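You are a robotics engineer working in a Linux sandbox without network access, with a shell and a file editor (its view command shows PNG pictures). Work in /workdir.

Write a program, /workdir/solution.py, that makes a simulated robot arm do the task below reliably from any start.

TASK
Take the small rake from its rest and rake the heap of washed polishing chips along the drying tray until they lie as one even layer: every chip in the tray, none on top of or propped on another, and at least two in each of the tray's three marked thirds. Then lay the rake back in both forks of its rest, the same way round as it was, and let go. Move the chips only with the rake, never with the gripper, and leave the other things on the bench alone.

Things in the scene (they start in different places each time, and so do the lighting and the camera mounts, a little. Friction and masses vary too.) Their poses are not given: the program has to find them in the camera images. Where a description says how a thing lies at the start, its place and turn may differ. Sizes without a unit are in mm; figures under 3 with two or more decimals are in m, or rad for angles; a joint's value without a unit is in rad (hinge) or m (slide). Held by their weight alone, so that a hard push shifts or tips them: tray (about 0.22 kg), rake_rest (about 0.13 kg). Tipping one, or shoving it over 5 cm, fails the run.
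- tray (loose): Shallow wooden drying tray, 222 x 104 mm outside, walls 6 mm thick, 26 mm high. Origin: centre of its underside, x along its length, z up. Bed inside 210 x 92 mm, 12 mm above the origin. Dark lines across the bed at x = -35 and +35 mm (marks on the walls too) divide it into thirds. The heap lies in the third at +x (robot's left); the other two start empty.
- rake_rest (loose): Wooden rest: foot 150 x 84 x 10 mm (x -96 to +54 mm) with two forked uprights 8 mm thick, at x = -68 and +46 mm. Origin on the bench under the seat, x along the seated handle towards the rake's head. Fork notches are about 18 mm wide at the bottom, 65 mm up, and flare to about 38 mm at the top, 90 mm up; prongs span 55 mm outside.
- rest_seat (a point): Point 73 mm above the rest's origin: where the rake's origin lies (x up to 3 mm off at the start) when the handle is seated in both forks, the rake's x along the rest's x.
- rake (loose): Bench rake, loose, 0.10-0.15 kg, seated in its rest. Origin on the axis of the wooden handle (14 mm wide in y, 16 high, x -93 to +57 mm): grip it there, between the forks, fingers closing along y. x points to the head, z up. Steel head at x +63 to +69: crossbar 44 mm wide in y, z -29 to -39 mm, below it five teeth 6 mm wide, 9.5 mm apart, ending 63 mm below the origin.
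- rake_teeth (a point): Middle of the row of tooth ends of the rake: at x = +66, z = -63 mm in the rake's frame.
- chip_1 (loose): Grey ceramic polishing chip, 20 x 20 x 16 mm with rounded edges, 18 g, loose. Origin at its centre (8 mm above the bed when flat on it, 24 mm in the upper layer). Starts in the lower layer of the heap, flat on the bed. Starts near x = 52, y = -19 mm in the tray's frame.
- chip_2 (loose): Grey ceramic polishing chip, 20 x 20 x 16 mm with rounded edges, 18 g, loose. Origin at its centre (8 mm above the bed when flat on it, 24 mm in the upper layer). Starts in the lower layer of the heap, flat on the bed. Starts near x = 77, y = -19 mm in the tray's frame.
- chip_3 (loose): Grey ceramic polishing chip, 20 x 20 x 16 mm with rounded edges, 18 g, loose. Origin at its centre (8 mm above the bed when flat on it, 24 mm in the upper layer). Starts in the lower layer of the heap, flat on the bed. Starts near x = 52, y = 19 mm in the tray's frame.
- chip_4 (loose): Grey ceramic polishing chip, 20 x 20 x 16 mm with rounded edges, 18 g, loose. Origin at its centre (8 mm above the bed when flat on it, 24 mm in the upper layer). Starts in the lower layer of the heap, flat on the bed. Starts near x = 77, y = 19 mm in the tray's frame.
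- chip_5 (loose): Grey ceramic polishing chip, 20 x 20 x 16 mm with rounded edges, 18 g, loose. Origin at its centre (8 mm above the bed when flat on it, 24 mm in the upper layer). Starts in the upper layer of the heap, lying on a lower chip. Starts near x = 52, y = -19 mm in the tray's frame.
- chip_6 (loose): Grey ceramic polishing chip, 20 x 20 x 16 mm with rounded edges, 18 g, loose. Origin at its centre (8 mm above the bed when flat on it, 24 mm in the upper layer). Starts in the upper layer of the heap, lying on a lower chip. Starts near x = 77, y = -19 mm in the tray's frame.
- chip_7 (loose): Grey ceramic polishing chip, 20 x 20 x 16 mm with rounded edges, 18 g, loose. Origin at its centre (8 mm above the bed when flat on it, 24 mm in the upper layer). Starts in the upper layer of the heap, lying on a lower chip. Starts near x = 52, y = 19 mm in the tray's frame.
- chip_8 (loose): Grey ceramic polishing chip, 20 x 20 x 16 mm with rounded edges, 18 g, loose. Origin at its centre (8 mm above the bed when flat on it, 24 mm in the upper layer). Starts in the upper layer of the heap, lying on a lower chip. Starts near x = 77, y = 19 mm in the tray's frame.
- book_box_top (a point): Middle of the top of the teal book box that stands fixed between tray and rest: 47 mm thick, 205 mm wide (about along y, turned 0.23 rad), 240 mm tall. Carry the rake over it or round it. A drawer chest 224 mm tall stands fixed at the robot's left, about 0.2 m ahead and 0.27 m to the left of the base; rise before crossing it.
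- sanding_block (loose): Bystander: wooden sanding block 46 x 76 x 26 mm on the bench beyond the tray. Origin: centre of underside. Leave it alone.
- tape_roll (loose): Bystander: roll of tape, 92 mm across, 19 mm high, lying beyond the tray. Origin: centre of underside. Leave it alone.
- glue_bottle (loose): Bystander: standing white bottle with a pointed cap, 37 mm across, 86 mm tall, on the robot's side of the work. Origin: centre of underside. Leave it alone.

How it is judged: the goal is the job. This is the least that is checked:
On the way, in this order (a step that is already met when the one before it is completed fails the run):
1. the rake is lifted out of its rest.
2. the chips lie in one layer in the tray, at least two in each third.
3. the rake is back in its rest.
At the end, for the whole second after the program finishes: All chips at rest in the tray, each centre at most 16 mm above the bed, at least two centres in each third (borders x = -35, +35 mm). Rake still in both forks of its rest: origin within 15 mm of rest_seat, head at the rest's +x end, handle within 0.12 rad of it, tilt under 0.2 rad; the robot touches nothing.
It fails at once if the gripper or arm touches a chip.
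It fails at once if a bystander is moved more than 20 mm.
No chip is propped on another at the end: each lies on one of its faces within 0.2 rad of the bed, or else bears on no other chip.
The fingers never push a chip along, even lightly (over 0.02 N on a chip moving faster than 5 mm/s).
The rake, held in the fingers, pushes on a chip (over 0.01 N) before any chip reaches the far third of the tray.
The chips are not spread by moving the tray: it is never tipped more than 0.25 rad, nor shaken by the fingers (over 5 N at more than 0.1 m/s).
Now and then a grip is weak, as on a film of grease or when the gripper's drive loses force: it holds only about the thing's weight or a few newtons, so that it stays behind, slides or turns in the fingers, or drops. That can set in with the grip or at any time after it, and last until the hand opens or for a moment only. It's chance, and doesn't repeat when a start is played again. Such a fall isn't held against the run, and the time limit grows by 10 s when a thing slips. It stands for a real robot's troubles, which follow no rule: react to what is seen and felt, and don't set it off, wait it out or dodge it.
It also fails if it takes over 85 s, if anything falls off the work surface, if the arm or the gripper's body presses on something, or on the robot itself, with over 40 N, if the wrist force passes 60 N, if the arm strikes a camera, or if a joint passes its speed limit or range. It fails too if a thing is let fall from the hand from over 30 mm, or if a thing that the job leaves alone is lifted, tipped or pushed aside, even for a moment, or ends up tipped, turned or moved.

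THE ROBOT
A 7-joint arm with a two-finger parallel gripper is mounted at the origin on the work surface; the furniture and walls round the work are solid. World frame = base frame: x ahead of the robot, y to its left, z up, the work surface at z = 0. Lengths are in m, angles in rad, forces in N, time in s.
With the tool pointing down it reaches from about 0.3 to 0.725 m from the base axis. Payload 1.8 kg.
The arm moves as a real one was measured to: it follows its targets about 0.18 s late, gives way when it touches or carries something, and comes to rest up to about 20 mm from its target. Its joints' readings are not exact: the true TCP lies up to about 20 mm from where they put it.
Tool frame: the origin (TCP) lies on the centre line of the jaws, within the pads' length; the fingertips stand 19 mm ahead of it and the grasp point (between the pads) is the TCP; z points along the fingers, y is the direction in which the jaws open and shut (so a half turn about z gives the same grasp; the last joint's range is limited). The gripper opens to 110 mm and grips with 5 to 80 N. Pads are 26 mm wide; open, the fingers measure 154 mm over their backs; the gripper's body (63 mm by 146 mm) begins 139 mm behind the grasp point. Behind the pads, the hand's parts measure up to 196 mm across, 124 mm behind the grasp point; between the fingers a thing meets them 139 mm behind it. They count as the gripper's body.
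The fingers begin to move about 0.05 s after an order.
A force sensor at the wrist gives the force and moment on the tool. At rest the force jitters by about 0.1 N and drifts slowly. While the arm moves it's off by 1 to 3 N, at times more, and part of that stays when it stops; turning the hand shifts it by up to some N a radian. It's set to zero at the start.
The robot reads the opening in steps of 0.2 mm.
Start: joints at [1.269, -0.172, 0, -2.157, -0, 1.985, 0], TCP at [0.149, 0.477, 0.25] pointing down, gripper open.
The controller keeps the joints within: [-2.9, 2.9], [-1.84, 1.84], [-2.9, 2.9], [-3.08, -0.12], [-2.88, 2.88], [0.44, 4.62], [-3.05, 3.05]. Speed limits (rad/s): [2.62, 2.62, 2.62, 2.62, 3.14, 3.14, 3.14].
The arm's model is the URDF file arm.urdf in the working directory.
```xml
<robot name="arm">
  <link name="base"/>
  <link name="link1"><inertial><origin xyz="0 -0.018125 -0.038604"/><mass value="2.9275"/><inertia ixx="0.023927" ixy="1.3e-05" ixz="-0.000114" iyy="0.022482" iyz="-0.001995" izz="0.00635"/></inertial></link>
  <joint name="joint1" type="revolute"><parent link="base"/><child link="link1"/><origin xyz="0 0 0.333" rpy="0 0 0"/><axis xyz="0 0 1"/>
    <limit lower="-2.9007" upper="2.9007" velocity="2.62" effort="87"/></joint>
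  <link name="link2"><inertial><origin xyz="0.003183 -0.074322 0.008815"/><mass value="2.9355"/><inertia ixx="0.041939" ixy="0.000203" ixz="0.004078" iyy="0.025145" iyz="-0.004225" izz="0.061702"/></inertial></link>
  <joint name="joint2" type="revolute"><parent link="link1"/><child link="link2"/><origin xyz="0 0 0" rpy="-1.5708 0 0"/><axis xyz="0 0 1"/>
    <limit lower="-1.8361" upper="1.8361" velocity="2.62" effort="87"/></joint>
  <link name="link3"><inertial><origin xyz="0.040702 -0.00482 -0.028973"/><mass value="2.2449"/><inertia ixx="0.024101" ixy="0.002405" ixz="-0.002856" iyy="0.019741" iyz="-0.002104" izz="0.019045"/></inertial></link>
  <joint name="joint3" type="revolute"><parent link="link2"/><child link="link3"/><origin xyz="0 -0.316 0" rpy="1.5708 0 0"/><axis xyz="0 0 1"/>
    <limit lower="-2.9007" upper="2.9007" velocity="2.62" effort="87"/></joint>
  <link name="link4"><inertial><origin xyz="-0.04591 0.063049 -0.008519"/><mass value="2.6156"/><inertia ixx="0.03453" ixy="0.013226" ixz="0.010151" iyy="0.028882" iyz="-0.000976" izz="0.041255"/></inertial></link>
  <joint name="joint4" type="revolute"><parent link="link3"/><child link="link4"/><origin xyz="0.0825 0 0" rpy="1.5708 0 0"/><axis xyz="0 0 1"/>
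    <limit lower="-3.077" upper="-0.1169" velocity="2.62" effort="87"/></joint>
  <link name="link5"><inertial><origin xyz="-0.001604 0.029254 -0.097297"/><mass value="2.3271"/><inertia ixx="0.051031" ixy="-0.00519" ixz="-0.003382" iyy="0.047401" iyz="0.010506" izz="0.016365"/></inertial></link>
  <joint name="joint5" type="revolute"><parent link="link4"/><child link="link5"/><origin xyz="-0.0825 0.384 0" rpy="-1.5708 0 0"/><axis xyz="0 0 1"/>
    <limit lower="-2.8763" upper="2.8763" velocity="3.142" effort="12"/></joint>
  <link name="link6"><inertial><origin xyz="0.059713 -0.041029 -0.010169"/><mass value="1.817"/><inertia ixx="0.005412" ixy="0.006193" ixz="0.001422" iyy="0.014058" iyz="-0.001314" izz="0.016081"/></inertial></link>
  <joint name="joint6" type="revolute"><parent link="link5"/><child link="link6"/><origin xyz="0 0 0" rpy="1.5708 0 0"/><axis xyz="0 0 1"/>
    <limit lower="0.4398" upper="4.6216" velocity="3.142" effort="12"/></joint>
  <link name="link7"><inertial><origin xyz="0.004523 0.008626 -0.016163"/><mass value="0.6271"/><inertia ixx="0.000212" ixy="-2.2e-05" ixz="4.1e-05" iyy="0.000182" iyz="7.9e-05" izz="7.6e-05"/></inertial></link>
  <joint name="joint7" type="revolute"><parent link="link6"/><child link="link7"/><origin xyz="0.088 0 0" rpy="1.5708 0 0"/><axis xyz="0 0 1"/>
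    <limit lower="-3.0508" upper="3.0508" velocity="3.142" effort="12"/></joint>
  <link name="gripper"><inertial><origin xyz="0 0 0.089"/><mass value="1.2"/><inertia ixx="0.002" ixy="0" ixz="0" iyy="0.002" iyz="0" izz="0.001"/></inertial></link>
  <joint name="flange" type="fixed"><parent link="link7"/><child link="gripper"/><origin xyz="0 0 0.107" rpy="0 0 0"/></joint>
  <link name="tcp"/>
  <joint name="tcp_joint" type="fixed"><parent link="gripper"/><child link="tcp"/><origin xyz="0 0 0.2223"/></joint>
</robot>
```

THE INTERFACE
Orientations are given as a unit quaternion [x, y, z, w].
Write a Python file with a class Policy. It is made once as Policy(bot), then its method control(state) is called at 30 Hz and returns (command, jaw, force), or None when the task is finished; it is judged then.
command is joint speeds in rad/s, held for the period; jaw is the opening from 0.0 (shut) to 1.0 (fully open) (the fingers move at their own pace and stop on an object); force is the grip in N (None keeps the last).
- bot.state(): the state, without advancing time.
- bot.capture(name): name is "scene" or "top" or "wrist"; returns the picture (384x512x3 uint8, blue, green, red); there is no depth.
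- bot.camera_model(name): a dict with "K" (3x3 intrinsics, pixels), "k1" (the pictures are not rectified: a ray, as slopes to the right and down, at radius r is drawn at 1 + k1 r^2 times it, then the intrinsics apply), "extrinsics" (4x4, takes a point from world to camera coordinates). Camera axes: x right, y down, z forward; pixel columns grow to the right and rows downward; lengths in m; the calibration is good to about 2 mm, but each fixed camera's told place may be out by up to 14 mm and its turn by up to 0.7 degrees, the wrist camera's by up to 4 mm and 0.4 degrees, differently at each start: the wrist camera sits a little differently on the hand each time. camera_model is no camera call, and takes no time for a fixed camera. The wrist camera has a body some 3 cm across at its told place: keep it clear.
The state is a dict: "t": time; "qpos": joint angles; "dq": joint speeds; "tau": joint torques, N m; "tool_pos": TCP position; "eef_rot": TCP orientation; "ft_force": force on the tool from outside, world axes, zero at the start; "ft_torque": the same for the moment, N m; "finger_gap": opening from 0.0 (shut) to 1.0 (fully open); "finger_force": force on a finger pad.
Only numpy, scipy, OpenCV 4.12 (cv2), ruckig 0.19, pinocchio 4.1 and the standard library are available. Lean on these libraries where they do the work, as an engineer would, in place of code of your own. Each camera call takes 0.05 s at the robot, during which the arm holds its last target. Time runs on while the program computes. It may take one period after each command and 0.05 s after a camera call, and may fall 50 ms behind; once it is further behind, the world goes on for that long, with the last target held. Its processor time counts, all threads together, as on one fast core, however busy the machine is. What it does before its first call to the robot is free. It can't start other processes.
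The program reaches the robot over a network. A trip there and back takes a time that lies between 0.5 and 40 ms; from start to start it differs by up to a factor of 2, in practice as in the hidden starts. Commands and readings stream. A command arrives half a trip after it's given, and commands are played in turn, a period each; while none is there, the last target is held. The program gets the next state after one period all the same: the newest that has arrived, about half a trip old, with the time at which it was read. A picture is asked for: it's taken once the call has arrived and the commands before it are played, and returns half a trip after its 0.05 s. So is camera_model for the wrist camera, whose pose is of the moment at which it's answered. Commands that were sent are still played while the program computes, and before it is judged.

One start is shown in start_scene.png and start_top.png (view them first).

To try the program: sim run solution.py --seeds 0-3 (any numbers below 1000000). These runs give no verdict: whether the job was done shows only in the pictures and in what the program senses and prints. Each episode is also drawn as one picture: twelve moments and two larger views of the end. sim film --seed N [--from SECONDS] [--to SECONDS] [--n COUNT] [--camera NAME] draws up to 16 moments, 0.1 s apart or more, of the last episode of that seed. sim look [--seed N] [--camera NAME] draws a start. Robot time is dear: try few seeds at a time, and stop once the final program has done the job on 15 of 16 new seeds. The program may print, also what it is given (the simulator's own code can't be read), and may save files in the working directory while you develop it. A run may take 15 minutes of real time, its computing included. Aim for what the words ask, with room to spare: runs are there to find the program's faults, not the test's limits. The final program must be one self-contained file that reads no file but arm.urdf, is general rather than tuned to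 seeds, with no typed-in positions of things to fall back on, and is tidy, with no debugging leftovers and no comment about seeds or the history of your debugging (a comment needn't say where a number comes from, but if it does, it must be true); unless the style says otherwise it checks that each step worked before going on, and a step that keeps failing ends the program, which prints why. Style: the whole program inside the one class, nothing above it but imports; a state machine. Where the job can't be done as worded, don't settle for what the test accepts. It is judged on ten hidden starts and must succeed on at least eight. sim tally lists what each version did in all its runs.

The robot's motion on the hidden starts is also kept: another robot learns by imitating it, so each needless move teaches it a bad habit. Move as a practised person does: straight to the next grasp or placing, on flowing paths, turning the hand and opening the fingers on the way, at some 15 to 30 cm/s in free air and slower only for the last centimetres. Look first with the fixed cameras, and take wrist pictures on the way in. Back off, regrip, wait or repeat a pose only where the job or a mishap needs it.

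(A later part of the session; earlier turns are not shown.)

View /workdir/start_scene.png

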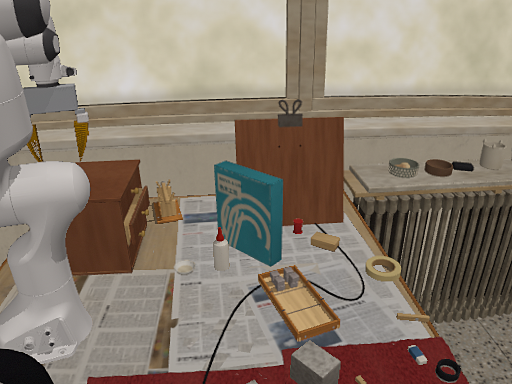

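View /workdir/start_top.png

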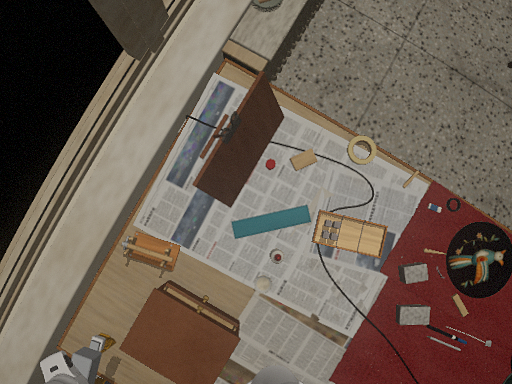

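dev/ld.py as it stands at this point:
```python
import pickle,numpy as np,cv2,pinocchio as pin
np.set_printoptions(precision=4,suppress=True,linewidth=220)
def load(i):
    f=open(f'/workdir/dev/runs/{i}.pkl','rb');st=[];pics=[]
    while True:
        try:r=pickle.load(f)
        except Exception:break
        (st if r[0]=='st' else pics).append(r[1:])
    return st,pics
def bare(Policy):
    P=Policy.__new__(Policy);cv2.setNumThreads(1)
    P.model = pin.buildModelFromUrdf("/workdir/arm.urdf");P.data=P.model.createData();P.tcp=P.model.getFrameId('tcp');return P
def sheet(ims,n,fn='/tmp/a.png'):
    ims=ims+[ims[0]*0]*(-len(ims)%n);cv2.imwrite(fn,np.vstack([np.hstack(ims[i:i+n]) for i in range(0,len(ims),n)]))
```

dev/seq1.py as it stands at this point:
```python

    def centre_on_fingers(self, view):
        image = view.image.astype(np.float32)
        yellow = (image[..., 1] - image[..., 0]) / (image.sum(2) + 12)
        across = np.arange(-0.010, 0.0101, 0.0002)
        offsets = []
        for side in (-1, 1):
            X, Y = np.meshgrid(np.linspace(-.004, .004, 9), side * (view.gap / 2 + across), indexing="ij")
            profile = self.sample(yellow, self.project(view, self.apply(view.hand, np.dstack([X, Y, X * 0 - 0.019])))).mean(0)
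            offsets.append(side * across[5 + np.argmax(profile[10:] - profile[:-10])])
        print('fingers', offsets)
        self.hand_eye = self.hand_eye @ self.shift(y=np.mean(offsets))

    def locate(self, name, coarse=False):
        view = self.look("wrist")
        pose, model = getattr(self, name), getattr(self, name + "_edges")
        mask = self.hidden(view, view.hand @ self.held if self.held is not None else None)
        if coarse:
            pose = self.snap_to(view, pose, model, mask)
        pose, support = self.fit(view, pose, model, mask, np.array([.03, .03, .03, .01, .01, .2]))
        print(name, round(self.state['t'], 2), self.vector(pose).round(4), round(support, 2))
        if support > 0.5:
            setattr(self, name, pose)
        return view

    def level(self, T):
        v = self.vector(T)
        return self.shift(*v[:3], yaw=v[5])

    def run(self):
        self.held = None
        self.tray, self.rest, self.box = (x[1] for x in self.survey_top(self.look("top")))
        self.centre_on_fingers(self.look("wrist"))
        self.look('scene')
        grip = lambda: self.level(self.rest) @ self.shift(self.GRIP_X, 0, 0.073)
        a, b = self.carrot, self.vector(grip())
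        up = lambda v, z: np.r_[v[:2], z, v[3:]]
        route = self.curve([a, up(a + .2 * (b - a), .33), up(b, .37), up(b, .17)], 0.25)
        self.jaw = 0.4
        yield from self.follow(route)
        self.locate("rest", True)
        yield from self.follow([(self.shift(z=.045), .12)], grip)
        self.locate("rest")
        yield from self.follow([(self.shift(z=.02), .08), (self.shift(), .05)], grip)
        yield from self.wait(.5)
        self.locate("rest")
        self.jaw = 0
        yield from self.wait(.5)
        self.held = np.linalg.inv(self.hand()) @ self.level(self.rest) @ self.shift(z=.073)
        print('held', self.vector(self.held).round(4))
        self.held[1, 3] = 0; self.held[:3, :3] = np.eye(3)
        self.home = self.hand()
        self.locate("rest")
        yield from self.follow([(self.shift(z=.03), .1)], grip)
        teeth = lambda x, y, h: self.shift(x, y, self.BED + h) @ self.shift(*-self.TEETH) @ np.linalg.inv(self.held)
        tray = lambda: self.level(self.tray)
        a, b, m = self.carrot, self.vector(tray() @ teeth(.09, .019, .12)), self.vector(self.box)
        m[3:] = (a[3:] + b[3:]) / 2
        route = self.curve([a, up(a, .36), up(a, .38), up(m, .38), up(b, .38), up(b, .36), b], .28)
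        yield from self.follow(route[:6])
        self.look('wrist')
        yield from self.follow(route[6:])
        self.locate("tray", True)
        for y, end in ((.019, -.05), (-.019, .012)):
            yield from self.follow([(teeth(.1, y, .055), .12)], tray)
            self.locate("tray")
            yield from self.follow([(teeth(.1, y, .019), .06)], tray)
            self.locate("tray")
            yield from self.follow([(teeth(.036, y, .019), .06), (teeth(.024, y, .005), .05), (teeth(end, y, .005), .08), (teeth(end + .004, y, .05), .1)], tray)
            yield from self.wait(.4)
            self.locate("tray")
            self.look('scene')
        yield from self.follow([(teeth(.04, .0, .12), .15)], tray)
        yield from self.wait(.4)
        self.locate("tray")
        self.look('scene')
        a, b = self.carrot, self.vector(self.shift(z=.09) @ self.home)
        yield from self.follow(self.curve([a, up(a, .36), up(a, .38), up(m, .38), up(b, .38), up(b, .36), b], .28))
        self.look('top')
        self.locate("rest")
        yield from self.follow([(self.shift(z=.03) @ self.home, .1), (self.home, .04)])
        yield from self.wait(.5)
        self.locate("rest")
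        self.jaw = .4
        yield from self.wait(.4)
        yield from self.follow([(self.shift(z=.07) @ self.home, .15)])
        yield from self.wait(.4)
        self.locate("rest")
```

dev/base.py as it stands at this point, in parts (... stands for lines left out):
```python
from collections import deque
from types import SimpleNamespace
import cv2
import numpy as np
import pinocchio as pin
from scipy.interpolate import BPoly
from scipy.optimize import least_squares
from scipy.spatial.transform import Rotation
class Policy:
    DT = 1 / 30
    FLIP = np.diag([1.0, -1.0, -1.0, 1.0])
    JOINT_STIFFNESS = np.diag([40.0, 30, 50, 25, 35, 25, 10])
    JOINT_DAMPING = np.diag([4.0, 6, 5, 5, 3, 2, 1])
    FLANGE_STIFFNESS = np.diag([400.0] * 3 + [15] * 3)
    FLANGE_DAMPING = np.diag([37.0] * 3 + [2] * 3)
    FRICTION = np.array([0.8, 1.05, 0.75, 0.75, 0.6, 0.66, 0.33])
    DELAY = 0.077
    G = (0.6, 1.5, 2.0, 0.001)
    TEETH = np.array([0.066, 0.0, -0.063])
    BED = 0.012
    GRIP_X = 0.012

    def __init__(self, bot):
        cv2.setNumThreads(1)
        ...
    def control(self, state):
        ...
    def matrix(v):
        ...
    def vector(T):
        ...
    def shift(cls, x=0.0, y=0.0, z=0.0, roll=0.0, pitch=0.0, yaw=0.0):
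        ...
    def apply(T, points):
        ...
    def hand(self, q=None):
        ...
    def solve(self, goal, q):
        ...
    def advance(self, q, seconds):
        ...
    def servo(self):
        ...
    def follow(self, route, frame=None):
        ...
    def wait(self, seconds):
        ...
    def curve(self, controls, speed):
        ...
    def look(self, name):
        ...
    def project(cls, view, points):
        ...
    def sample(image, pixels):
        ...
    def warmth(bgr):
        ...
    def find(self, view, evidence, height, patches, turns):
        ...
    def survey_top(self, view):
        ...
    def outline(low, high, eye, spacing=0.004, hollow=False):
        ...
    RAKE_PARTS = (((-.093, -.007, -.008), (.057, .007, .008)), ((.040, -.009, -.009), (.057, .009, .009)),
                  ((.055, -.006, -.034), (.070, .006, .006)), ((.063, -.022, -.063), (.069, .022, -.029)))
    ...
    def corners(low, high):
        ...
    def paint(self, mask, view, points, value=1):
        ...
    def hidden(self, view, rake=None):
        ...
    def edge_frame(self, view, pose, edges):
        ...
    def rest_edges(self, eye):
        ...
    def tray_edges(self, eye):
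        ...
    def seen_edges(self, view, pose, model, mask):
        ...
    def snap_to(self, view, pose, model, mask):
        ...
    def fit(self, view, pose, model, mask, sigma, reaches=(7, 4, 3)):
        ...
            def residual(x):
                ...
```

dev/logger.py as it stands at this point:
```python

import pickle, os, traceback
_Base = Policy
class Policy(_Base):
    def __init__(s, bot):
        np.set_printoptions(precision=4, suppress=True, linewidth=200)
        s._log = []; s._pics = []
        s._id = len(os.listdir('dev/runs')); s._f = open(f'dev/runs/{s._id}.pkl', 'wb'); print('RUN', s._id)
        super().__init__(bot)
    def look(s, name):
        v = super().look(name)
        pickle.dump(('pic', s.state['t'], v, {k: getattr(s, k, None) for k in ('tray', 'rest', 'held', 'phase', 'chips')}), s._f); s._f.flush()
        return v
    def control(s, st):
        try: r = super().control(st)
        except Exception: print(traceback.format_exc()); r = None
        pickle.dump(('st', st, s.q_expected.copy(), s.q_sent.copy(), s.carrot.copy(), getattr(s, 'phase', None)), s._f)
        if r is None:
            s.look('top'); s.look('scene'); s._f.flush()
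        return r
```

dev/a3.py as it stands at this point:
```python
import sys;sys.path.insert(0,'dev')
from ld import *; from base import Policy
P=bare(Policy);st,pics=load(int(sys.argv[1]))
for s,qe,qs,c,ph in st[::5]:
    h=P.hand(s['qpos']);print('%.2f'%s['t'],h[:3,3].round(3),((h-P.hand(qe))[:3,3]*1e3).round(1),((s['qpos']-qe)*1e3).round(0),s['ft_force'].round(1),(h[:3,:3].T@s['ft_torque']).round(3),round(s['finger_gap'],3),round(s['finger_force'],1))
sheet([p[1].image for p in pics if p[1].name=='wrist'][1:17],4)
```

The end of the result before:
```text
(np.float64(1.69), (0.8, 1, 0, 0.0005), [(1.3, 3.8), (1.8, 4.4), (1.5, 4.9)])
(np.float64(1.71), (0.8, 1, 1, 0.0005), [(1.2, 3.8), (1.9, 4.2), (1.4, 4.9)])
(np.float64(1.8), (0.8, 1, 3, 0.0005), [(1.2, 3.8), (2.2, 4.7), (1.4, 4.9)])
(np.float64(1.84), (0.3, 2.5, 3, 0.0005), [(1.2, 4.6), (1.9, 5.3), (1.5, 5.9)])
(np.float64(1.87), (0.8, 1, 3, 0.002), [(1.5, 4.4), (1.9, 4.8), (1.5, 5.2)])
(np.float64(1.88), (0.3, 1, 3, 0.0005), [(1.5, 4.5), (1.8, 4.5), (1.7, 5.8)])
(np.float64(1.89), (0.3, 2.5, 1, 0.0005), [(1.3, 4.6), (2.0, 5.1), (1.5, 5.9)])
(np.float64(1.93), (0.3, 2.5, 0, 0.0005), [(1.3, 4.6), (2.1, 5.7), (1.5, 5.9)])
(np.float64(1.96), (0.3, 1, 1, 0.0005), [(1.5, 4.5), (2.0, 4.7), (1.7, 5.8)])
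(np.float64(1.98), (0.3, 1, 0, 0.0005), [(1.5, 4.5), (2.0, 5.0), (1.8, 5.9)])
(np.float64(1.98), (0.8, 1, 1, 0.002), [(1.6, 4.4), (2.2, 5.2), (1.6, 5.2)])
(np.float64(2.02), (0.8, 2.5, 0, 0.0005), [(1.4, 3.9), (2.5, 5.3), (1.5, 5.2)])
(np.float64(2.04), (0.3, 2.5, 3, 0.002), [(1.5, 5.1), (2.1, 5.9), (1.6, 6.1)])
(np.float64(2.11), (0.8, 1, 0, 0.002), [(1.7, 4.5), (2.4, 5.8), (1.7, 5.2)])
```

```bash
cd /workdir; sed -i 's/G = (0.6, 1.5, 2.0, 0.001)/G = (0.8, 1.3, 1.0, 0.0005)/' dev/base.py
python - <<'E'
s=open('dev/seq1.py').read()
a=s.index("        for y, end in"); b=s.index("        a, b = self.carrot, self.vector(self.shift(z=.09)")
s=s[:a]+'''        y, H = -.019, .0195
        yield from self.follow([(teeth(.1, y, .055), .15)], tray)
        self.locate("tray")
        yield from self.follow([(teeth(.1, y, H), .08), (teeth(.095, y, H), .05)], tray)
        self.locate("tray")
        yield from self.follow([(teeth(.012, y, H), .08), (teeth(.008, y, .045), .12), (teeth(.04, 0, .055), .15)], tray)
        y = .019
        self.locate("tray")
        yield from self.follow([(teeth(.098, y, .05), .15), (teeth(.098, y, .035), .06)], tray)
        self.locate("tray"); self.look('scene')
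        yield from self.follow([(teeth(.098, y, .006), .05)], tray)
        yield from self.wait(.1)
        self.locate("tray")
        yield from self.follow([(teeth(.012, y, .006), .09), (teeth(.014, y, H), .05)], tray)
        yield from self.wait(.1)
        self.locate("tray")
        yield from self.follow([(teeth(-.06, y, H), .08), (teeth(-.062, y, .05), .12)], tray)
        for x, yy, h in ((-.05, .01, .07), (-.01, 0, .09), (.03, 0, .11), (.07, 0, .13), (.09, 0, .15)):
            yield from self.follow([(teeth(x, yy, h), .15)], tray)
            self.locate("tray")
        self.look('scene')
'''+s[b:]
s=s.replace("teeth(.09, .019, .12)","teeth(.09, -.019, .12)")
open('dev/seq1.py','w').write(s)
E
cat dev/base.py dev/seq1.py dev/logger.py > dev/try.py; sim run dev/try.py --seeds 1-4 | grep -v "^    tray"
cat > dev/a5.py <<'E'
import sys;sys.path.insert(0,'dev')
from ld import *; from base import Policy
P=bare(Policy);out=[]
for r in map(int,sys.argv[1:]):
    st,pics=load(r);w=[p for p in pics if p[1].name=='wrist' and p[2]['held'] is not None]
    e=np.array([(P.hand(s['qpos'])-P.hand(qe))[:3,3]*1e3 for s,qe,*_ in st if 8<s['t']<18]);print(r,e.std(0),abs(e).max(0))
    for t,v,i in w[-9:-4]:out.append(v.image[:300,130:390])
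    v=[p[1] for p in pics if p[1].name=='scene'][-1];c=P.project(v,pics[-1][2]['tray'][:3,3]);out.append(cv2.resize(cv2.getRectSubPix(v.image,(130,100),(c[0],c[1]-15)),(390,300),interpolation=cv2.INTER_CUBIC))
ims=[np.hstack(out[i:i+6]) for i in range(0,len(out),6)];sheet(ims,1)
E
python dev/a5.py 1 2 3 4
```

View /tmp/a.png

```text
seed 1: ran (23.83 s)
  peaks (forces smoothed over 0.04 s; joint_speed as a share of its limit): {'wrist_N': 3.55, 'joint_speed': 0.23}
  printed:
    RUN 2
    fingers [np.float64(0.0021999999999999797), np.float64(0.0040000000000000365)]
    rest 1.98 [ 0.4876  0.3537  0.004  -0.0001 -0.0002  1.4888] 0.91
    rest 2.52 [ 0.4859  0.3552  0.0042 -0.0004 -0.0005  1.4934] 0.83
    rest 3.81 [ 0.4844  0.3567  0.0051 -0.0004 -0.0005  1.4972] 0.8
    held [-0.0107  0.0016  0.0023 -0.0005 -0.0005  0.0042]
    rest 4.36 [ 0.4888  0.3565  0.0054 -0.0005 -0.0006  1.4945] 0.91
    rest 19.2 [ 0.4925  0.3533  0.0042 -0.0004 -0.0006  1.489 ] 1.0
    rest 21.12 [ 0.4887  0.3563  0.0054 -0.0005 -0.0006  1.493 ] 0.91
    rest 22.43 [ 0.4902  0.3552  0.0039 -0.0006 -0.0009  1.494 ] 0.88
seed 2: ran (23.66 s)
  peaks (forces smoothed over 0.04 s; joint_speed as a share of its limit): {'wrist_N': 3.42, 'joint_speed': 0.22}
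  printed:
    RUN 1
    fingers [np.float64(-0.0012000000000000292), np.float64(2.6020852139652106e-17)]
    rest 2.01 [ 0.4598  0.3008  0.0002 -0.0001  0.      1.272 ] 0.85
    rest 2.52 [ 0.4573  0.3026  0.0013 -0.0003 -0.0005  1.2762] 0.76
    rest 3.82 [ 0.4553  0.3041  0.0033 -0.0004 -0.0005  1.2775] 0.8
    held [-0.0111  0.0021  0.0035 -0.0006 -0.0007  0.0013]
    rest 4.37 [ 0.4611  0.3024  0.0039 -0.0004 -0.0005  1.2749] 0.95
    rest 19.02 [ 0.4654  0.2995  0.0014 -0.0004 -0.0005  1.2685] 1.0
    rest 20.93 [ 0.4607  0.3024  0.004  -0.0005 -0.0006  1.2713] 1.0
    rest 22.26 [ 0.4624  0.3011  0.0022 -0.0006 -0.0012  1.2717] 0.87
seed 3: ran (24.07 s)
  peaks (forces smoothed over 0.04 s; joint_speed as a share of its limit): {'wrist_N': 3.41, 'joint_speed': 0.22}
  printed:
    RUN 1
    fingers [np.float64(-0.0006000000000000276), np.float64(0.0016000000000000302)]
    rest 2.08 [ 0.5007  0.3431  0.003  -0.0003 -0.0002  1.3418] 0.91
    rest 2.6 [ 0.4989  0.3448  0.0043 -0.0004 -0.0005  1.3447] 0.78
    rest 3.85 [ 0.4968  0.3459  0.0061 -0.0003 -0.0005  1.3388] 0.82
    held [-0.0114  0.0023  0.0033 -0.0004 -0.0006 -0.0058]
    rest 4.4 [ 0.5026  0.3448  0.0065 -0.0003 -0.0006  1.3429] 1.0
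    rest 19.43 [ 0.506   0.3408  0.0006 -0.0003 -0.0007  1.3435] 1.0
    rest 21.34 [ 0.5023  0.3447  0.0064 -0.0003 -0.0006  1.342 ] 0.96
    rest 22.67 [ 0.5036  0.3432  0.0048 -0.0005 -0.0012  1.3451] 0.87
seed 4: ran (24.11 s)
  peaks (forces smoothed over 0.04 s; joint_speed as a share of its limit): {'wrist_N': 3.31, 'joint_speed': 0.22}
  printed:
    RUN 1
    fingers [np.float64(-2.6020852139652106e-17), np.float64(0.00020000000000002655)]
    rest 1.84 [ 0.4463  0.371  -0.0003 -0.0002 -0.0002  1.35  ] 0.88
    rest 2.39 [ 0.4441  0.3722 -0.0002 -0.0003 -0.0005  1.354 ] 0.78
    rest 3.67 [ 0.4421  0.3733  0.0014 -0.0003 -0.0006  1.353 ] 0.82
    held [-0.0114  0.002   0.0029 -0.0005 -0.0007 -0.0008]
    rest 4.22 [ 0.4472  0.3722  0.0014 -0.0004 -0.0006  1.3473] 1.0
    rest 19.47 [ 0.451   0.3693 -0.0015 -0.0003 -0.0006  1.347 ] 0.96
    rest 21.38 [ 0.4469  0.3722  0.0012 -0.0004 -0.0006  1.35  ] 0.98
    rest 22.7 [ 0.4484  0.3711 -0.0006 -0.0005 -0.0009  1.3504] 0.84
seed 1 drawn, picture: /workdir/pics/film_7_1.png
seed 2 drawn, picture: /workdir/pics/film_7_2.png
seed 3 drawn, picture: /workdir/pics/film_7_3.png
seed 4 drawn, picture: /workdir/pics/film_7_4.png
4 run
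numpy/_core/_methods.py:222: RuntimeWarning: Degrees of freedom <= 0 for slice
  ret = _var(a, axis=axis, dtype=dtype, out=out, ddof=ddof,
numpy/_core/_methods.py:180: RuntimeWarning: invalid value encountered in divide
  arrmean = um.true_divide(arrmean, div, out=arrmean,
numpy/_core/_methods.py:214: RuntimeWarning: invalid value encountered in scalar divide
  ret = ret.dtype.type(ret / rcount)
Traceback (most recent call last):
  File "/workdir/dev/a5.py", line 6, in <module>
    e=np.array([(P.hand(s['qpos'])-P.hand(qe))[:3,3]*1e3 for s,qe,*_ in st if 8<s['t']<18]);print(r,e.std(0),abs(e).max(0))
                                                                                                             ~~~~~~~~~~^^^
ValueError: zero-size array to reduction operation maximum which has no identity
```

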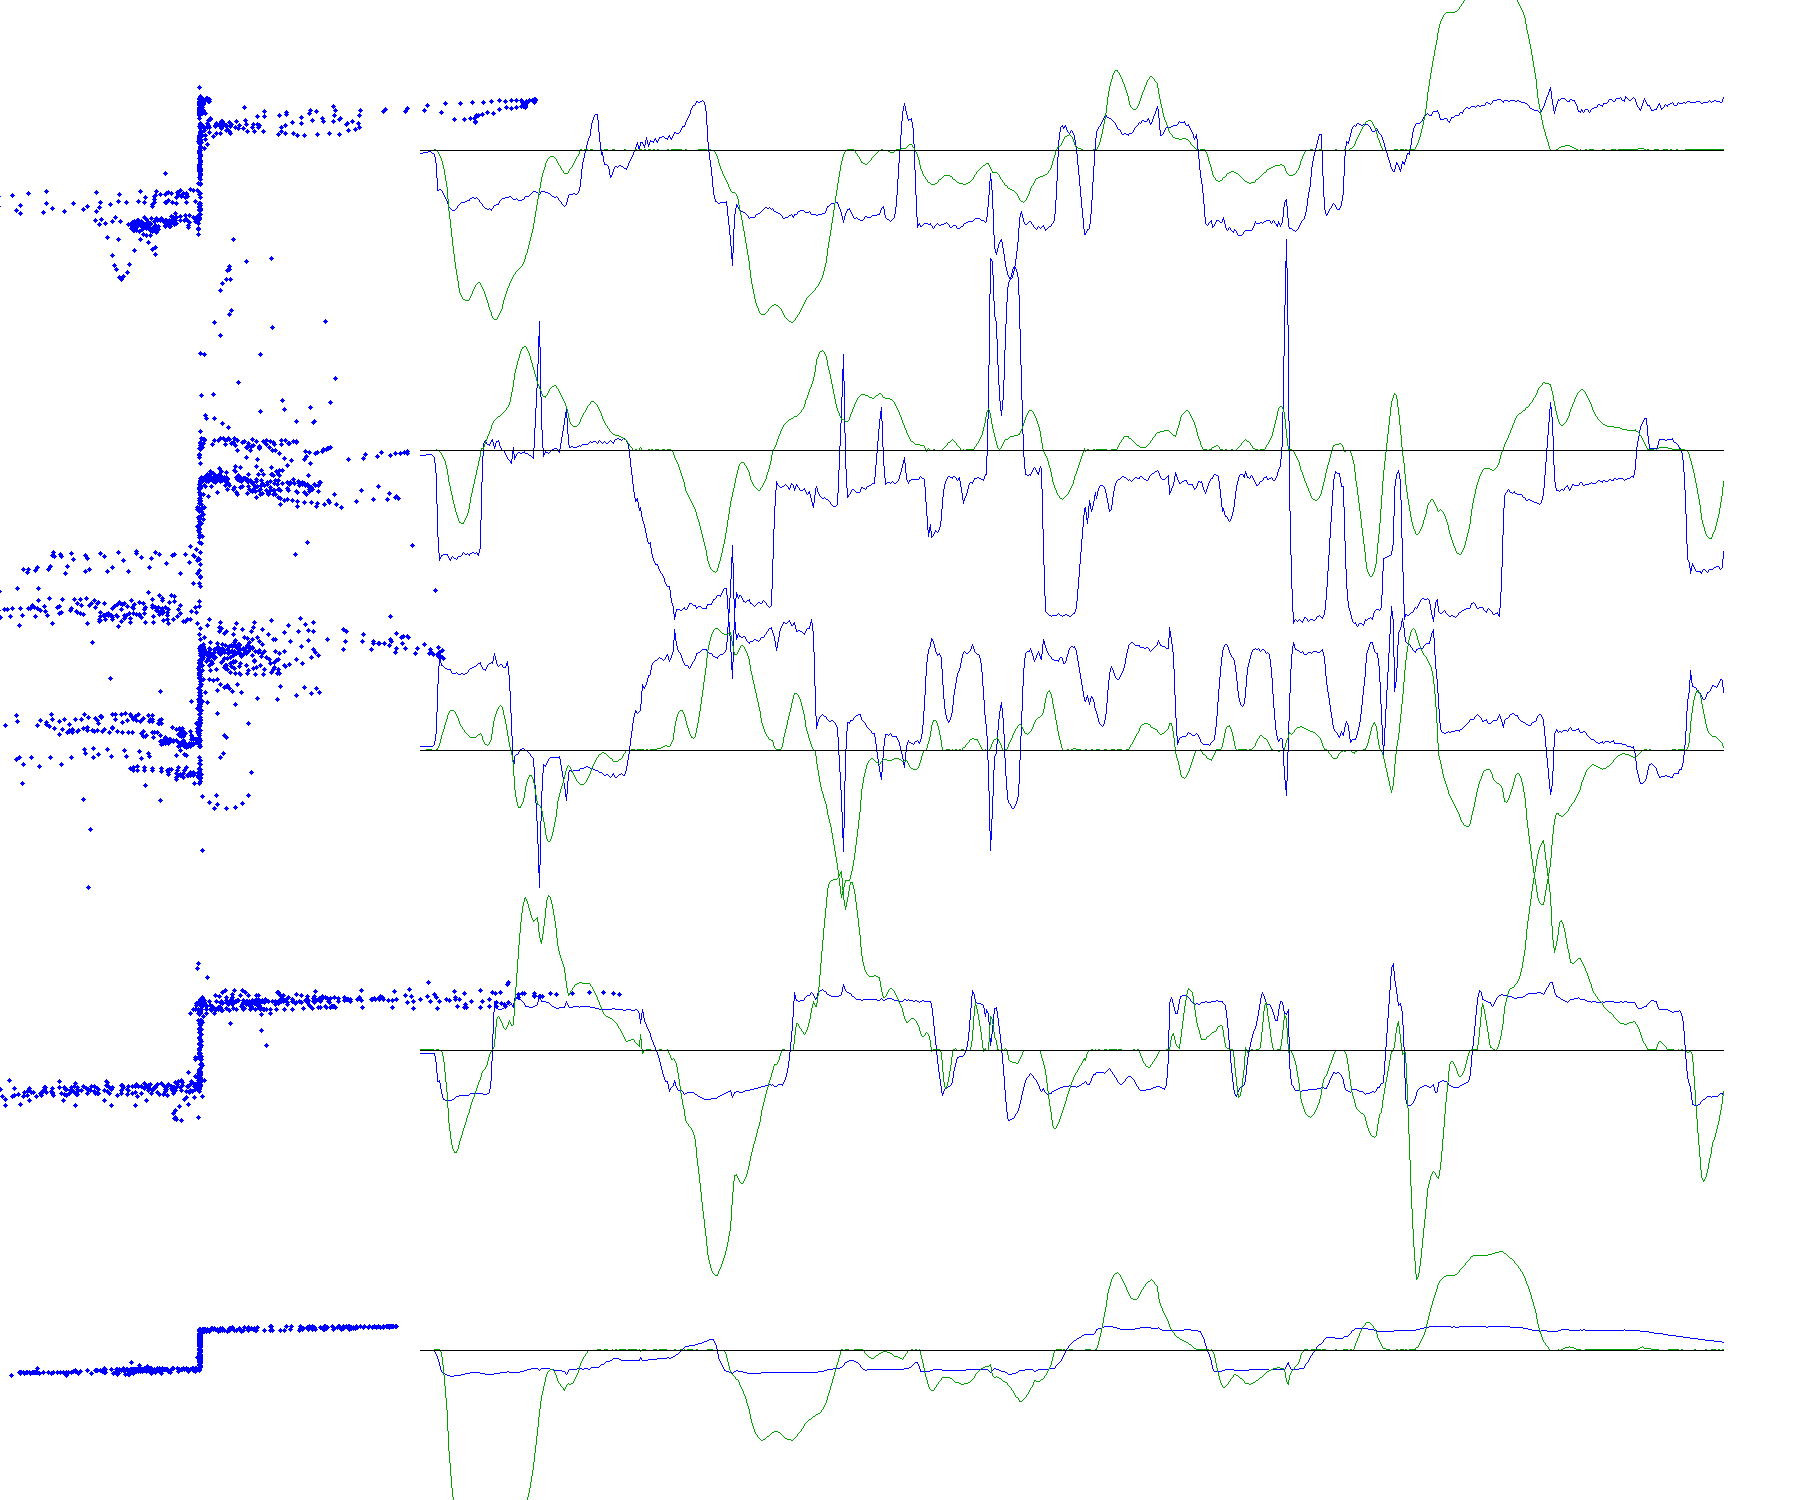

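```bash
cd /workdir; python - <<'E'
s=open('dev/logger.py').read()
s=s.replace("        s._id = len(os.listdir('dev/runs')); s._f = open(f'dev/runs/{s._id}.pkl', 'wb'); print('RUN', s._id)","        import zlib; s._id = '%03x' % (zlib.crc32(bot.camera_model('top')['extrinsics'].tobytes()) % 4096); s._f = open(f'dev/runs/{s._id}.pkl', 'wb'); print('RUN', s._id)")
open('dev/logger.py','w').write(s)
E
sed -i 's/map(int,sys.argv\[1:\])/sys.argv[1:]/' dev/a5.py; sed -i 's/int(sys.argv\[1\])/sys.argv[1]/' dev/a3.py dev/a4.py
python dev/a5.py 2; python dev/a3.py 2 | sed -n 17,100p; python -c "
import cv2,numpy as np
cv2.imwrite('/tmp/b.png',np.hstack([cv2.resize(cv2.imread(f'pics/film_7_{i}.png')[870:1000,940:1100],None,fx=3,fy=3,interpolation=cv2.INTER_CUBIC) for i in (1,2,3,4)]))"; python dev/a5.py 2
```

View /tmp/a.png

View /tmp/b.png

```text
2 [0.8193 2.0669 1.8798] [ 4.873  11.4048  8.9161]
2.92 [0.489 0.365 0.117] [ 1.7 -1.1 -0.2] [-3.  2. -0.  2. -0. -0. -2.] [ 0.2 -0.   0.1] [-0.076  0.083 -0.006] 0.4 0.0
3.09 [0.489 0.365 0.105] [ 1.4 -1.2  0.6] [-3.  0.  0.  2. -0. -1. -2.] [ 0.2  0.3 -0.6] [-0.028  0.067  0.006] 0.4 0.0
3.26 [0.487 0.366 0.093] [ 0.5 -0.7 -0.2] [-1.  0.  0. -0. -0.  0. -2.] [ 0.7  0.6 -0.5] [ 0.006  0.037 -0.01 ] 0.4 0.0
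3.42 [0.487 0.367 0.084] [ 0.1 -0.1 -0.9] [-0.  2.  0.  1. -0.  1. -2.] [0.7 0.8 0. ] [-0.036  0.023 -0.004] 0.4 0.0
3.59 [0.487 0.367 0.078] [ 0.3  0.1 -0.9] [-0.  2.  0.  1. -0.  1.  0.] [ 0.5  0.7 -0.8] [-0.025  0.041 -0.015] 0.4 0.0
3.76 [0.487 0.367 0.076] [ 0.2  0.1 -1.1] [-0.  3.  0.  1. -0.  1.  1.] [ 0.5  0.6 -0.6] [-0.026  0.066  0.002] 0.4 0.0
3.98 [0.487 0.367 0.076] [ 0.1  0.  -1.3] [-0.  3.  0.  1. -0.  2.  1.] [-0.8 -0.1 -0.5] [-0.019  0.16  -0.03 ] 0.117 9.4
4.14 [0.487 0.367 0.076] [-0.   0.  -1.4] [ 0.  3.  0.  0. -0.  2.  1.] [ 0.3  0.6 -0.7] [-0.045  0.08   0.007] 0.105 50.0
4.31 [0.487 0.367 0.076] [-0.   0.  -1.4] [ 0.  3.  0.  0. -0.  2.  1.] [ 0.3  0.5 -0.8] [-0.041  0.065 -0.001] 0.105 50.0
4.53 [0.487 0.367 0.076] [ 0.   0.1 -1.2] [ 0.  2.  0.  0. -0.  2.  1.] [ 0.5  0.7 -1.8] [-0.043  0.078 -0.008] 0.105 50.0
4.69 [0.487 0.368 0.079] [ 0.2  0.4 -1.8] [ 0.  3.  0. -1. -0.  5.  1.] [ 0.4  0.  -2.5] [-0.038  0.076 -0.012] 0.105 50.0
4.86 [0.488 0.368 0.089] [ 0.2  0.6 -3.4] [ 1.  7.  0.  1. -0.  5. -0.] [ 0.6  0.6 -1.9] [-0.038  0.073 -0.004] 0.105 50.0
5.03 [0.49  0.369 0.109] [ 1.   0.4 -4.4] [-0.  9.  0.  2. -0.  6. -1.] [ 0.3  0.1 -2.7] [-0.072  0.047 -0.012] 0.105 50.0
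5.19 [0.492 0.368 0.146] [ 1.6 -0.5 -5.9] [-2. 11.  0.  1. -0.  8. -2.] [ 0.7  0.1 -1.7] [-0.076  0.071 -0.   ] 0.105 50.0
5.36 [0.491 0.366 0.194] [ 1.   0.6 -4.5] [-0.  9.  0.  1. -0.  6. -0.] [ 0.4 -0.4 -1.7] [-0.033  0.009 -0.003] 0.105 50.0
5.53 [0.491 0.36  0.242] [-0.1  2.  -1.7] [ 3.  4.  0.  1. -0.  3.  2.] [ 0.8  1.2 -0.4] [-0.006 -0.046 -0.012] 0.105 50.0
5.74 [0.493 0.337 0.294] [0.4 1.1 0.5] [ 1.  1.  0.  2. -0.  1.  2.] [ 0.1  1.4 -0.7] [-0.062  0.004 -0.015] 0.105 50.0
5.91 [0.495 0.312 0.318] [-0.3  1.3 -0.2] [ 2.  2.  0.  2. -0. -0.  2.] [-0.5  2.  -1.6] [-0.003 -0.017  0.008] 0.105 50.0
6.08 [0.499 0.278 0.337] [-0.6  4.  -1.4] [ 7.  6.  0.  4. -0.  0.  6.] [ 0.8  0.5 -0.3] [-0.032 -0.044  0.005] 0.105 50.0
6.24 [0.505 0.233 0.352] [-0.   2.9 -0.2] [ 5.  4.  0.  4. -0. -1.  4.] [ 0.2  1.7 -0.3] [-0.035  0.052 -0.005] 0.105 50.0
6.41 [0.51  0.185 0.362] [-0.6  0.5  1.4] [ 1. -2.  0.  1. -0. -2.  2.] [ 0.9  1.1 -0.2] [-0.027  0.16  -0.002] 0.105 50.0
6.58 [0.515 0.14  0.367] [-1.6  1.7  1.1] [ 4. -4.  0. -2. -0. -1.  4.] [-0.5  1.1 -0.7] [-0.004  0.128  0.   ] 0.105 50.0
6.74 [0.521 0.095 0.369] [-1.5  2.9  0.4] [ 6. -3.  0. -3. -0.  0.  5.] [ 0.4 -0.2 -0.6] [-0.026  0.083 -0.014] 0.105 50.0
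6.91 [0.528 0.048 0.369] [-1.3  1.5  0.5] [ 3. -4.  0. -4. -0.  0.  3.] [-0.4  0.5 -2.1] [-0.002  0.155 -0.027] 0.105 50.0
7.08 [0.535 0.001 0.369] [-1.7  1.1  1.7] [ 2. -6.  0. -3. -0. -2.  2.] [ 0.4  0.9 -0.2] [-0.01   0.174  0.005] 0.105 50.0
7.24 [ 0.541 -0.043  0.365] [-2.5  2.3  2.2] [ 4. -8.  0. -3. -0. -4.  3.] [ 0.1  0.2 -2. ] [0.028 0.133 0.01 ] 0.105 50.0
7.41 [ 0.55  -0.089  0.357] [-1.9  2.2  2.2] [ 3. -8.  0. -4. -0. -3.  2.] [ 0.1 -0.1 -0.7] [0.012 0.16  0.002] 0.105 50.0
7.58 [ 0.557 -0.133  0.342] [-1.8  0.8  3.1] [ 1. -7.  0. -1. -0. -5.  0.] [ 0.1  0.  -0.5] [0.036 0.227 0.011] 0.105 50.0
7.74 [ 0.564 -0.169  0.316] [-1.4 -0.9  4.8] [-2. -6.  0.  4. -0. -7. -2.] [ 0.3 -1.3  1.5] [ 0.037  0.312 -0.004] 0.105 50.0
7.97 [ 0.569 -0.192  0.258] [-0.7 -2.9  3.2] [-5. -2.  0.  5. -0. -5. -5.] [ 1.7  0.2 -1.5] [-0.032  0.36  -0.009] 0.105 50.0
8.13 [ 0.569 -0.194  0.219] [-1.6 -2.  -1.6] [-4.  3.  0.  1. -0. -3. -4.] [ 1.1  1.1 -1.9] [ 0.019  0.171 -0.019] 0.105 50.0
8.30 [ 0.57  -0.191  0.192] [-0.7 -3.   1. ] [-5. -0.  0.  2. -0. -2. -5.] [ 0.   0.7 -1.2] [ 0.057  0.273 -0.014] 0.105 50.0
8.52 [ 0.57  -0.175  0.165] [-0.9 -2.   2. ] [-4. -3.  0.  1. -0. -3. -3.] [ 0.1  1.3 -2. ] [-0.032  0.142  0.004] 0.105 50.0
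8.68 [ 0.571 -0.164  0.146] [-0.9 -0.5 -0.7] [-1.  0.  0. -1. -0. -0. -2.] [ 0.8  1.1 -2.1] [-0.007  0.124 -0.016] 0.105 50.0
8.85 [ 0.572 -0.157  0.131] [-0.3 -0.8 -0.1] [-1.  0.  0.  0. -0. -0. -1.] [ 0.8  0.7 -1.3] [-0.02   0.105 -0.028] 0.105 50.0
9.02 [ 0.572 -0.156  0.119] [-0.3 -0.6  5.2] [ -1.  -8.   0.   3.  -0. -11.  -1.] [ 0.5  0.4 -1.8] [ 0.007  0.142 -0.023] 0.105 50.0
9.23 [ 0.572 -0.156  0.103] [-0.7  0.4 -0.6] [ 0. -0.  0. -2. -0.  1.  0.] [ 0.8  1.2 -1.4] [ 0.013  0.113 -0.009] 0.105 50.0
9.40 [ 0.573 -0.16   0.098] [-0.8  0.9 -1.9] [ 1.  1.  0. -4. -0.  3.  0.] [ 0.   1.6 -2.4] [0.051 0.082 0.001] 0.105 50.0
9.57 [ 0.577 -0.172  0.099] [ 0.2  0.6 -0.4] [ 1. -1.  0. -3. -0.  4.  1.] [ 0.7  1.3 -1. ] [-0.009  0.142 -0.007] 0.105 50.0
9.73 [ 0.58  -0.185  0.101] [0.1 0.3 0.8] [ 0. -3.  0. -2. -0.  1.  0.] [ 0.9  0.8 -0.9] [0.011 0.146 0.01 ] 0.105 50.0
9.90 [ 0.583 -0.198  0.1  ] [-0.3  0.3 -0.2] [ 0. -1.  0. -3. -0.  2.  0.] [ 0.3  0.7 -1.7] [ 0.001  0.167 -0.009] 0.105 50.0
10.07 [ 0.586 -0.211  0.099] [-0.2  0.5 -0.9] [ 1.  0.  0. -3. -0.  3.  0.] [ 1.1  0.9 -1.6] [-0.002  0.17  -0.016] 0.105 50.0
10.23 [ 0.589 -0.224  0.1  ] [ 0.1  0.4 -0.1] [ 1. -1.  0. -2. -0.  2.  0.] [ 0.7  0.6 -0.8] [-0.001  0.155  0.004] 0.105 50.0
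10.40 [ 0.592 -0.236  0.102] [-0.2  0.  -0.3] [-0. -0.  0. -2. -0.  1. -0.] [ 0.9  0.7 -2.2] [-0.007  0.097 -0.008] 0.105 50.0
10.57 [ 0.593 -0.243  0.11 ] [-0.1 -1.1 -3. ] [-2.  6.  0.  1. -0.  4. -2.] [ 0.9  0.2 -2.6] [ 0.004  0.283 -0.026] 0.105 50.0
10.78 [ 0.587 -0.237  0.127] [ 2.2 -3.  -2.1] [-3. 12. -0. 12. -0. -0. -3.] [ 1.7  1.  -1.3] [-0.148  0.33  -0.032] 0.105 50.0
10.95 [ 0.574 -0.223  0.134] [ 1.8 -2.2  0.4] [-2.  8. -0. 12. -0. -6. -2.] [ 1.1  1.  -0.1] [ 0.018  0.208 -0.025] 0.105 50.0
11.12 [ 0.559 -0.205  0.134] [ 0.4 -2.  -0.2] [-3.  4. -0.  6. -0. -3. -2.] [ 0.8  0.4 -1.1] [ 0.039  0.193 -0.019] 0.105 50.0
11.28 [ 0.546 -0.184  0.13 ] [-0.  -1.8 -1.3] [-3.  5. -0.  4. -0. -1. -2.] [ 0.5  1.4 -1.3] [ 0.043  0.127 -0.011] 0.105 50.0
11.55 [ 0.534 -0.165  0.125] [-1.5  1.6  0.4] [ 2. -4. -0. -4. -0. -2.  2.] [-0.1  1.4 -0.7] [ 0.082  0.011 -0.02 ] 0.105 50.0
11.72 [ 0.535 -0.166  0.12 ] [-0.6  0.7  1.8] [ 2. -6. -1. -3. -0. -2.  1.] [ 0.7  0.1 -1.1] [ 0.021  0.181 -0.007] 0.105 50.0
11.88 [ 0.536 -0.166  0.111] [-0.1  0.2  1.4] [ 2. -3. -1. -0. -0. -2.  2.] [ 0.5  1.1 -0.9] [-0.012  0.166 -0.033] 0.105 50.0
12.05 [ 0.535 -0.167  0.101] [-0.9 -0.8 -0.1] [-1. -1. -1. -1. -0. -1. -2.] [ 1.   0.5 -1.6] [ 0.039  0.178 -0.01 ] 0.105 50.0
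12.27 [ 0.535 -0.168  0.091] [-0.8 -1.1  0.2] [-1. -1. -1. -1. -0. -1. -2.] [ 0.6  1.1 -1.8] [0.015 0.156 0.004] 0.105 50.0
12.43 [ 0.536 -0.168  0.087] [-0.6 -0.4  0.1] [ 0. -1. -1. -2. -0.  0. -1.] [ 0.5  0.7 -1.2] [-0.     0.114 -0.008] 0.105 50.0
12.60 [ 0.538 -0.173  0.086] [-0.3  2.2 -0.3] [ 5. -3. -1. -5. -0.  3.  3.] [ 0.3  2.  -1.1] [0.01  0.045 0.001] 0.105 50.0
12.77 [ 0.541 -0.187  0.087] [0.1 1.9 0.3] [ 4. -3. -1. -4. -0.  3.  2.] [-0.   0.5 -0.9] [-0.004  0.136  0.003] 0.105 50.0
12.93 [ 0.545 -0.204  0.087] [-0.3 -0.4  0.6] [ 0. -2. -1. -2. -0.  1. -0.] [ 1.3  0.8 -0.8] [ 0.044  0.198 -0.011] 0.105 50.0
13.10 [ 0.548 -0.217  0.086] [-0.9  0.8 -0.1] [ 1. -2. -0. -3.  0. -0. -0.] [-0.   2.1 -1.4] [ 0.05  -0.199  0.004] 0.105 50.0
13.27 [ 0.551 -0.228  0.086] [-1.   4.3 -0.5] [ 5. -3.  1. -5.  0. -2.  3.] [ 0.9  3.1 -1.5] [ 0.027 -0.354  0.004] 0.105 50.0
13.43 [ 0.555 -0.243  0.087] [-0.2  1.9 -0.5] [ 1. -1.  1. -3.  0.  1.  1.] [ 0.3  1.3 -1.9] [-0.019 -0.102 -0.003] 0.105 50.0
13.66 [ 0.556 -0.253  0.093] [-0.1 -3.4 -1.3] [-7.  5.  1.  3.  0.  3. -4.] [ 0.9 -0.1 -1.4] [ 0.059  0.276 -0.018] 0.105 50.0
13.82 [ 0.557 -0.251  0.098] [ 0.9 -1.4 -0.5] [-3.  4.  1.  4.  0.  1. -3.] [ 1.2  1.3 -2. ] [ 0.011  0.096 -0.017] 0.105 50.0
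13.99 [ 0.558 -0.253  0.1  ] [0.5 2.1 0.4] [ 2. -2.  1. -3.  0.  1.  3.] [ 0.8  1.6 -1.5] [ 0.008  0.049 -0.027] 0.105 50.0
14.16 [ 0.561 -0.266  0.101] [-0.1  1.9  1.4] [ 2. -6.  1. -5.  0.  1.  2.] [ 0.9  1.5 -0.6] [ 0.021  0.138 -0.006] 0.105 50.0
14.32 [ 0.564 -0.282  0.101] [-0.7 -0.8  0.8] [-1. -3. -1. -2.  0.  1. -1.] [ 0.   0.8 -1.1] [ 0.073  0.136 -0.009] 0.105 50.0
14.49 [ 0.567 -0.294  0.1  ] [-0.4 -0.1 -0.3] [ 1. -0. -1. -1.  0.  1.  0.] [ 0.4  1.4 -2. ] [0.043 0.147 0.009] 0.105 50.0
14.66 [ 0.571 -0.305  0.1  ] [0.4 1.3 0. ] [ 3. -1. -1. -2.  0.  1.  2.] [ 1.   1.  -1.6] [ 0.021  0.121 -0.019] 0.105 50.0
14.82 [ 0.573 -0.317  0.104] [ 0.1 -0.3 -0.4] [ 1.  0. -1. -1.  0.  2. -0.] [ 1.   0.2 -2.1] [ 0.038  0.25  -0.001] 0.105 50.0
15.04 [ 0.574 -0.324  0.12 ] [-0.4 -3.  -3.2] [-4.  8. -1.  4.  0.  3. -3.] [ 0.7  0.4 -1.3] [ 0.039  0.194 -0.004] 0.105 50.0
15.21 [ 0.577 -0.318  0.136] [ 0.4 -2.8 -1.9] [-3.  7. -0.  6.  0.  1. -3.] [ 0.2 -0.5 -2.4] [ 0.074  0.294 -0.006] 0.105 50.0
15.43 [ 0.581 -0.297  0.156] [ 1.  -2.2 -0.4] [-2.  6. -0.  7.  0. -1. -2.] [ 1.   0.4 -0. ] [-0.016  0.131 -0.012] 0.105 50.0
15.59 [ 0.581 -0.279  0.165] [ 0.7 -1.  -0.2] [-1.  3. -0.  4.  0. -1. -1.] [ 0.2  0.7 -1.7] [ 0.012  0.175 -0.029] 0.105 50.0
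15.81 [ 0.578 -0.256  0.175] [ 0.4 -1.9 -1.6] [-2.  5. -0.  4.  0.  1. -2.] [ 0.9  1.1 -2.2] [ 0.033  0.171 -0.021] 0.105 50.0
15.97 [ 0.574 -0.239  0.184] [ 0.8 -1.6 -1. ] [-2.  5. -0.  5.  0. -0. -1.] [ 0.7 -0.2 -1.4] [ 0.009  0.205 -0.018] 0.105 50.0
16.19 [ 0.567 -0.213  0.198] [ 0.5 -0.8 -0.3] [-1.  2. -0.  3.  0.  0. -1.] [ 0.2  0.8 -1.6] [ 0.005  0.152 -0.01 ] 0.105 50.0
16.47 [ 0.56  -0.187  0.214] [-0.2  0.2  0.3] [ 0. -2. -0. -3.  0.  2. -0.] [ 0.4  1.3 -2. ] [ 0.007  0.101 -0.013] 0.105 50.0
16.63 [ 0.557 -0.178  0.224] [-0.8 -0.3 -1.3] [-1. -1. -0. -4.  0.  3. -1.] [ 0.4  1.  -2.8] [0.024 0.174 0.007] 0.105 50.0
16.80 [ 0.556 -0.17   0.25 ] [-0.4 -0.3 -6.3] [-1.  6. -0. -7.  0.  9. -0.] [ 0.5  1.  -3.1] [ 0.014  0.174 -0.014] 0.105 50.0
16.97 [ 0.556 -0.161  0.294] [ 1.  -1.2 -4.6] [-1.  8. -0. -0.  0.  5. -1.] [ 0.8 -1.3  0.3] [-0.03   0.328 -0.016] 0.105 50.0
17.13 [ 0.551 -0.139  0.337] [ 0.7 -4.5  1.8] [-7.  4. -0.  9.  0. -3. -6.] [ 0.5 -0.   0.2] [ 0.029  0.364 -0.011] 0.105 50.0
17.30 [ 0.544 -0.098  0.357] [ 0.1 -4.   2.9] [-7.  1. -0.  7.  0. -4. -6.] [ 1.2 -0.5 -0.8] [ 0.027  0.228 -0.006] 0.105 50.0
17.47 [ 0.538 -0.049  0.363] [ 0.2 -1.  -0.7] [-2.  1.  0. -0.  0.  1. -2.] [ 1.5  0.8 -1.6] [-0.014  0.115 -0.016] 0.105 50.0
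17.63 [ 0.531 -0.004  0.367] [ 0.  -1.6 -0.9] [-4.  1.  0. -1.  0.  1. -3.] [ 0.1  0.3 -1.7] [-0.022  0.139 -0.012] 0.105 50.0
2 [0.8193 2.0669 1.8798] [ 4.873  11.4048  8.9161]
```

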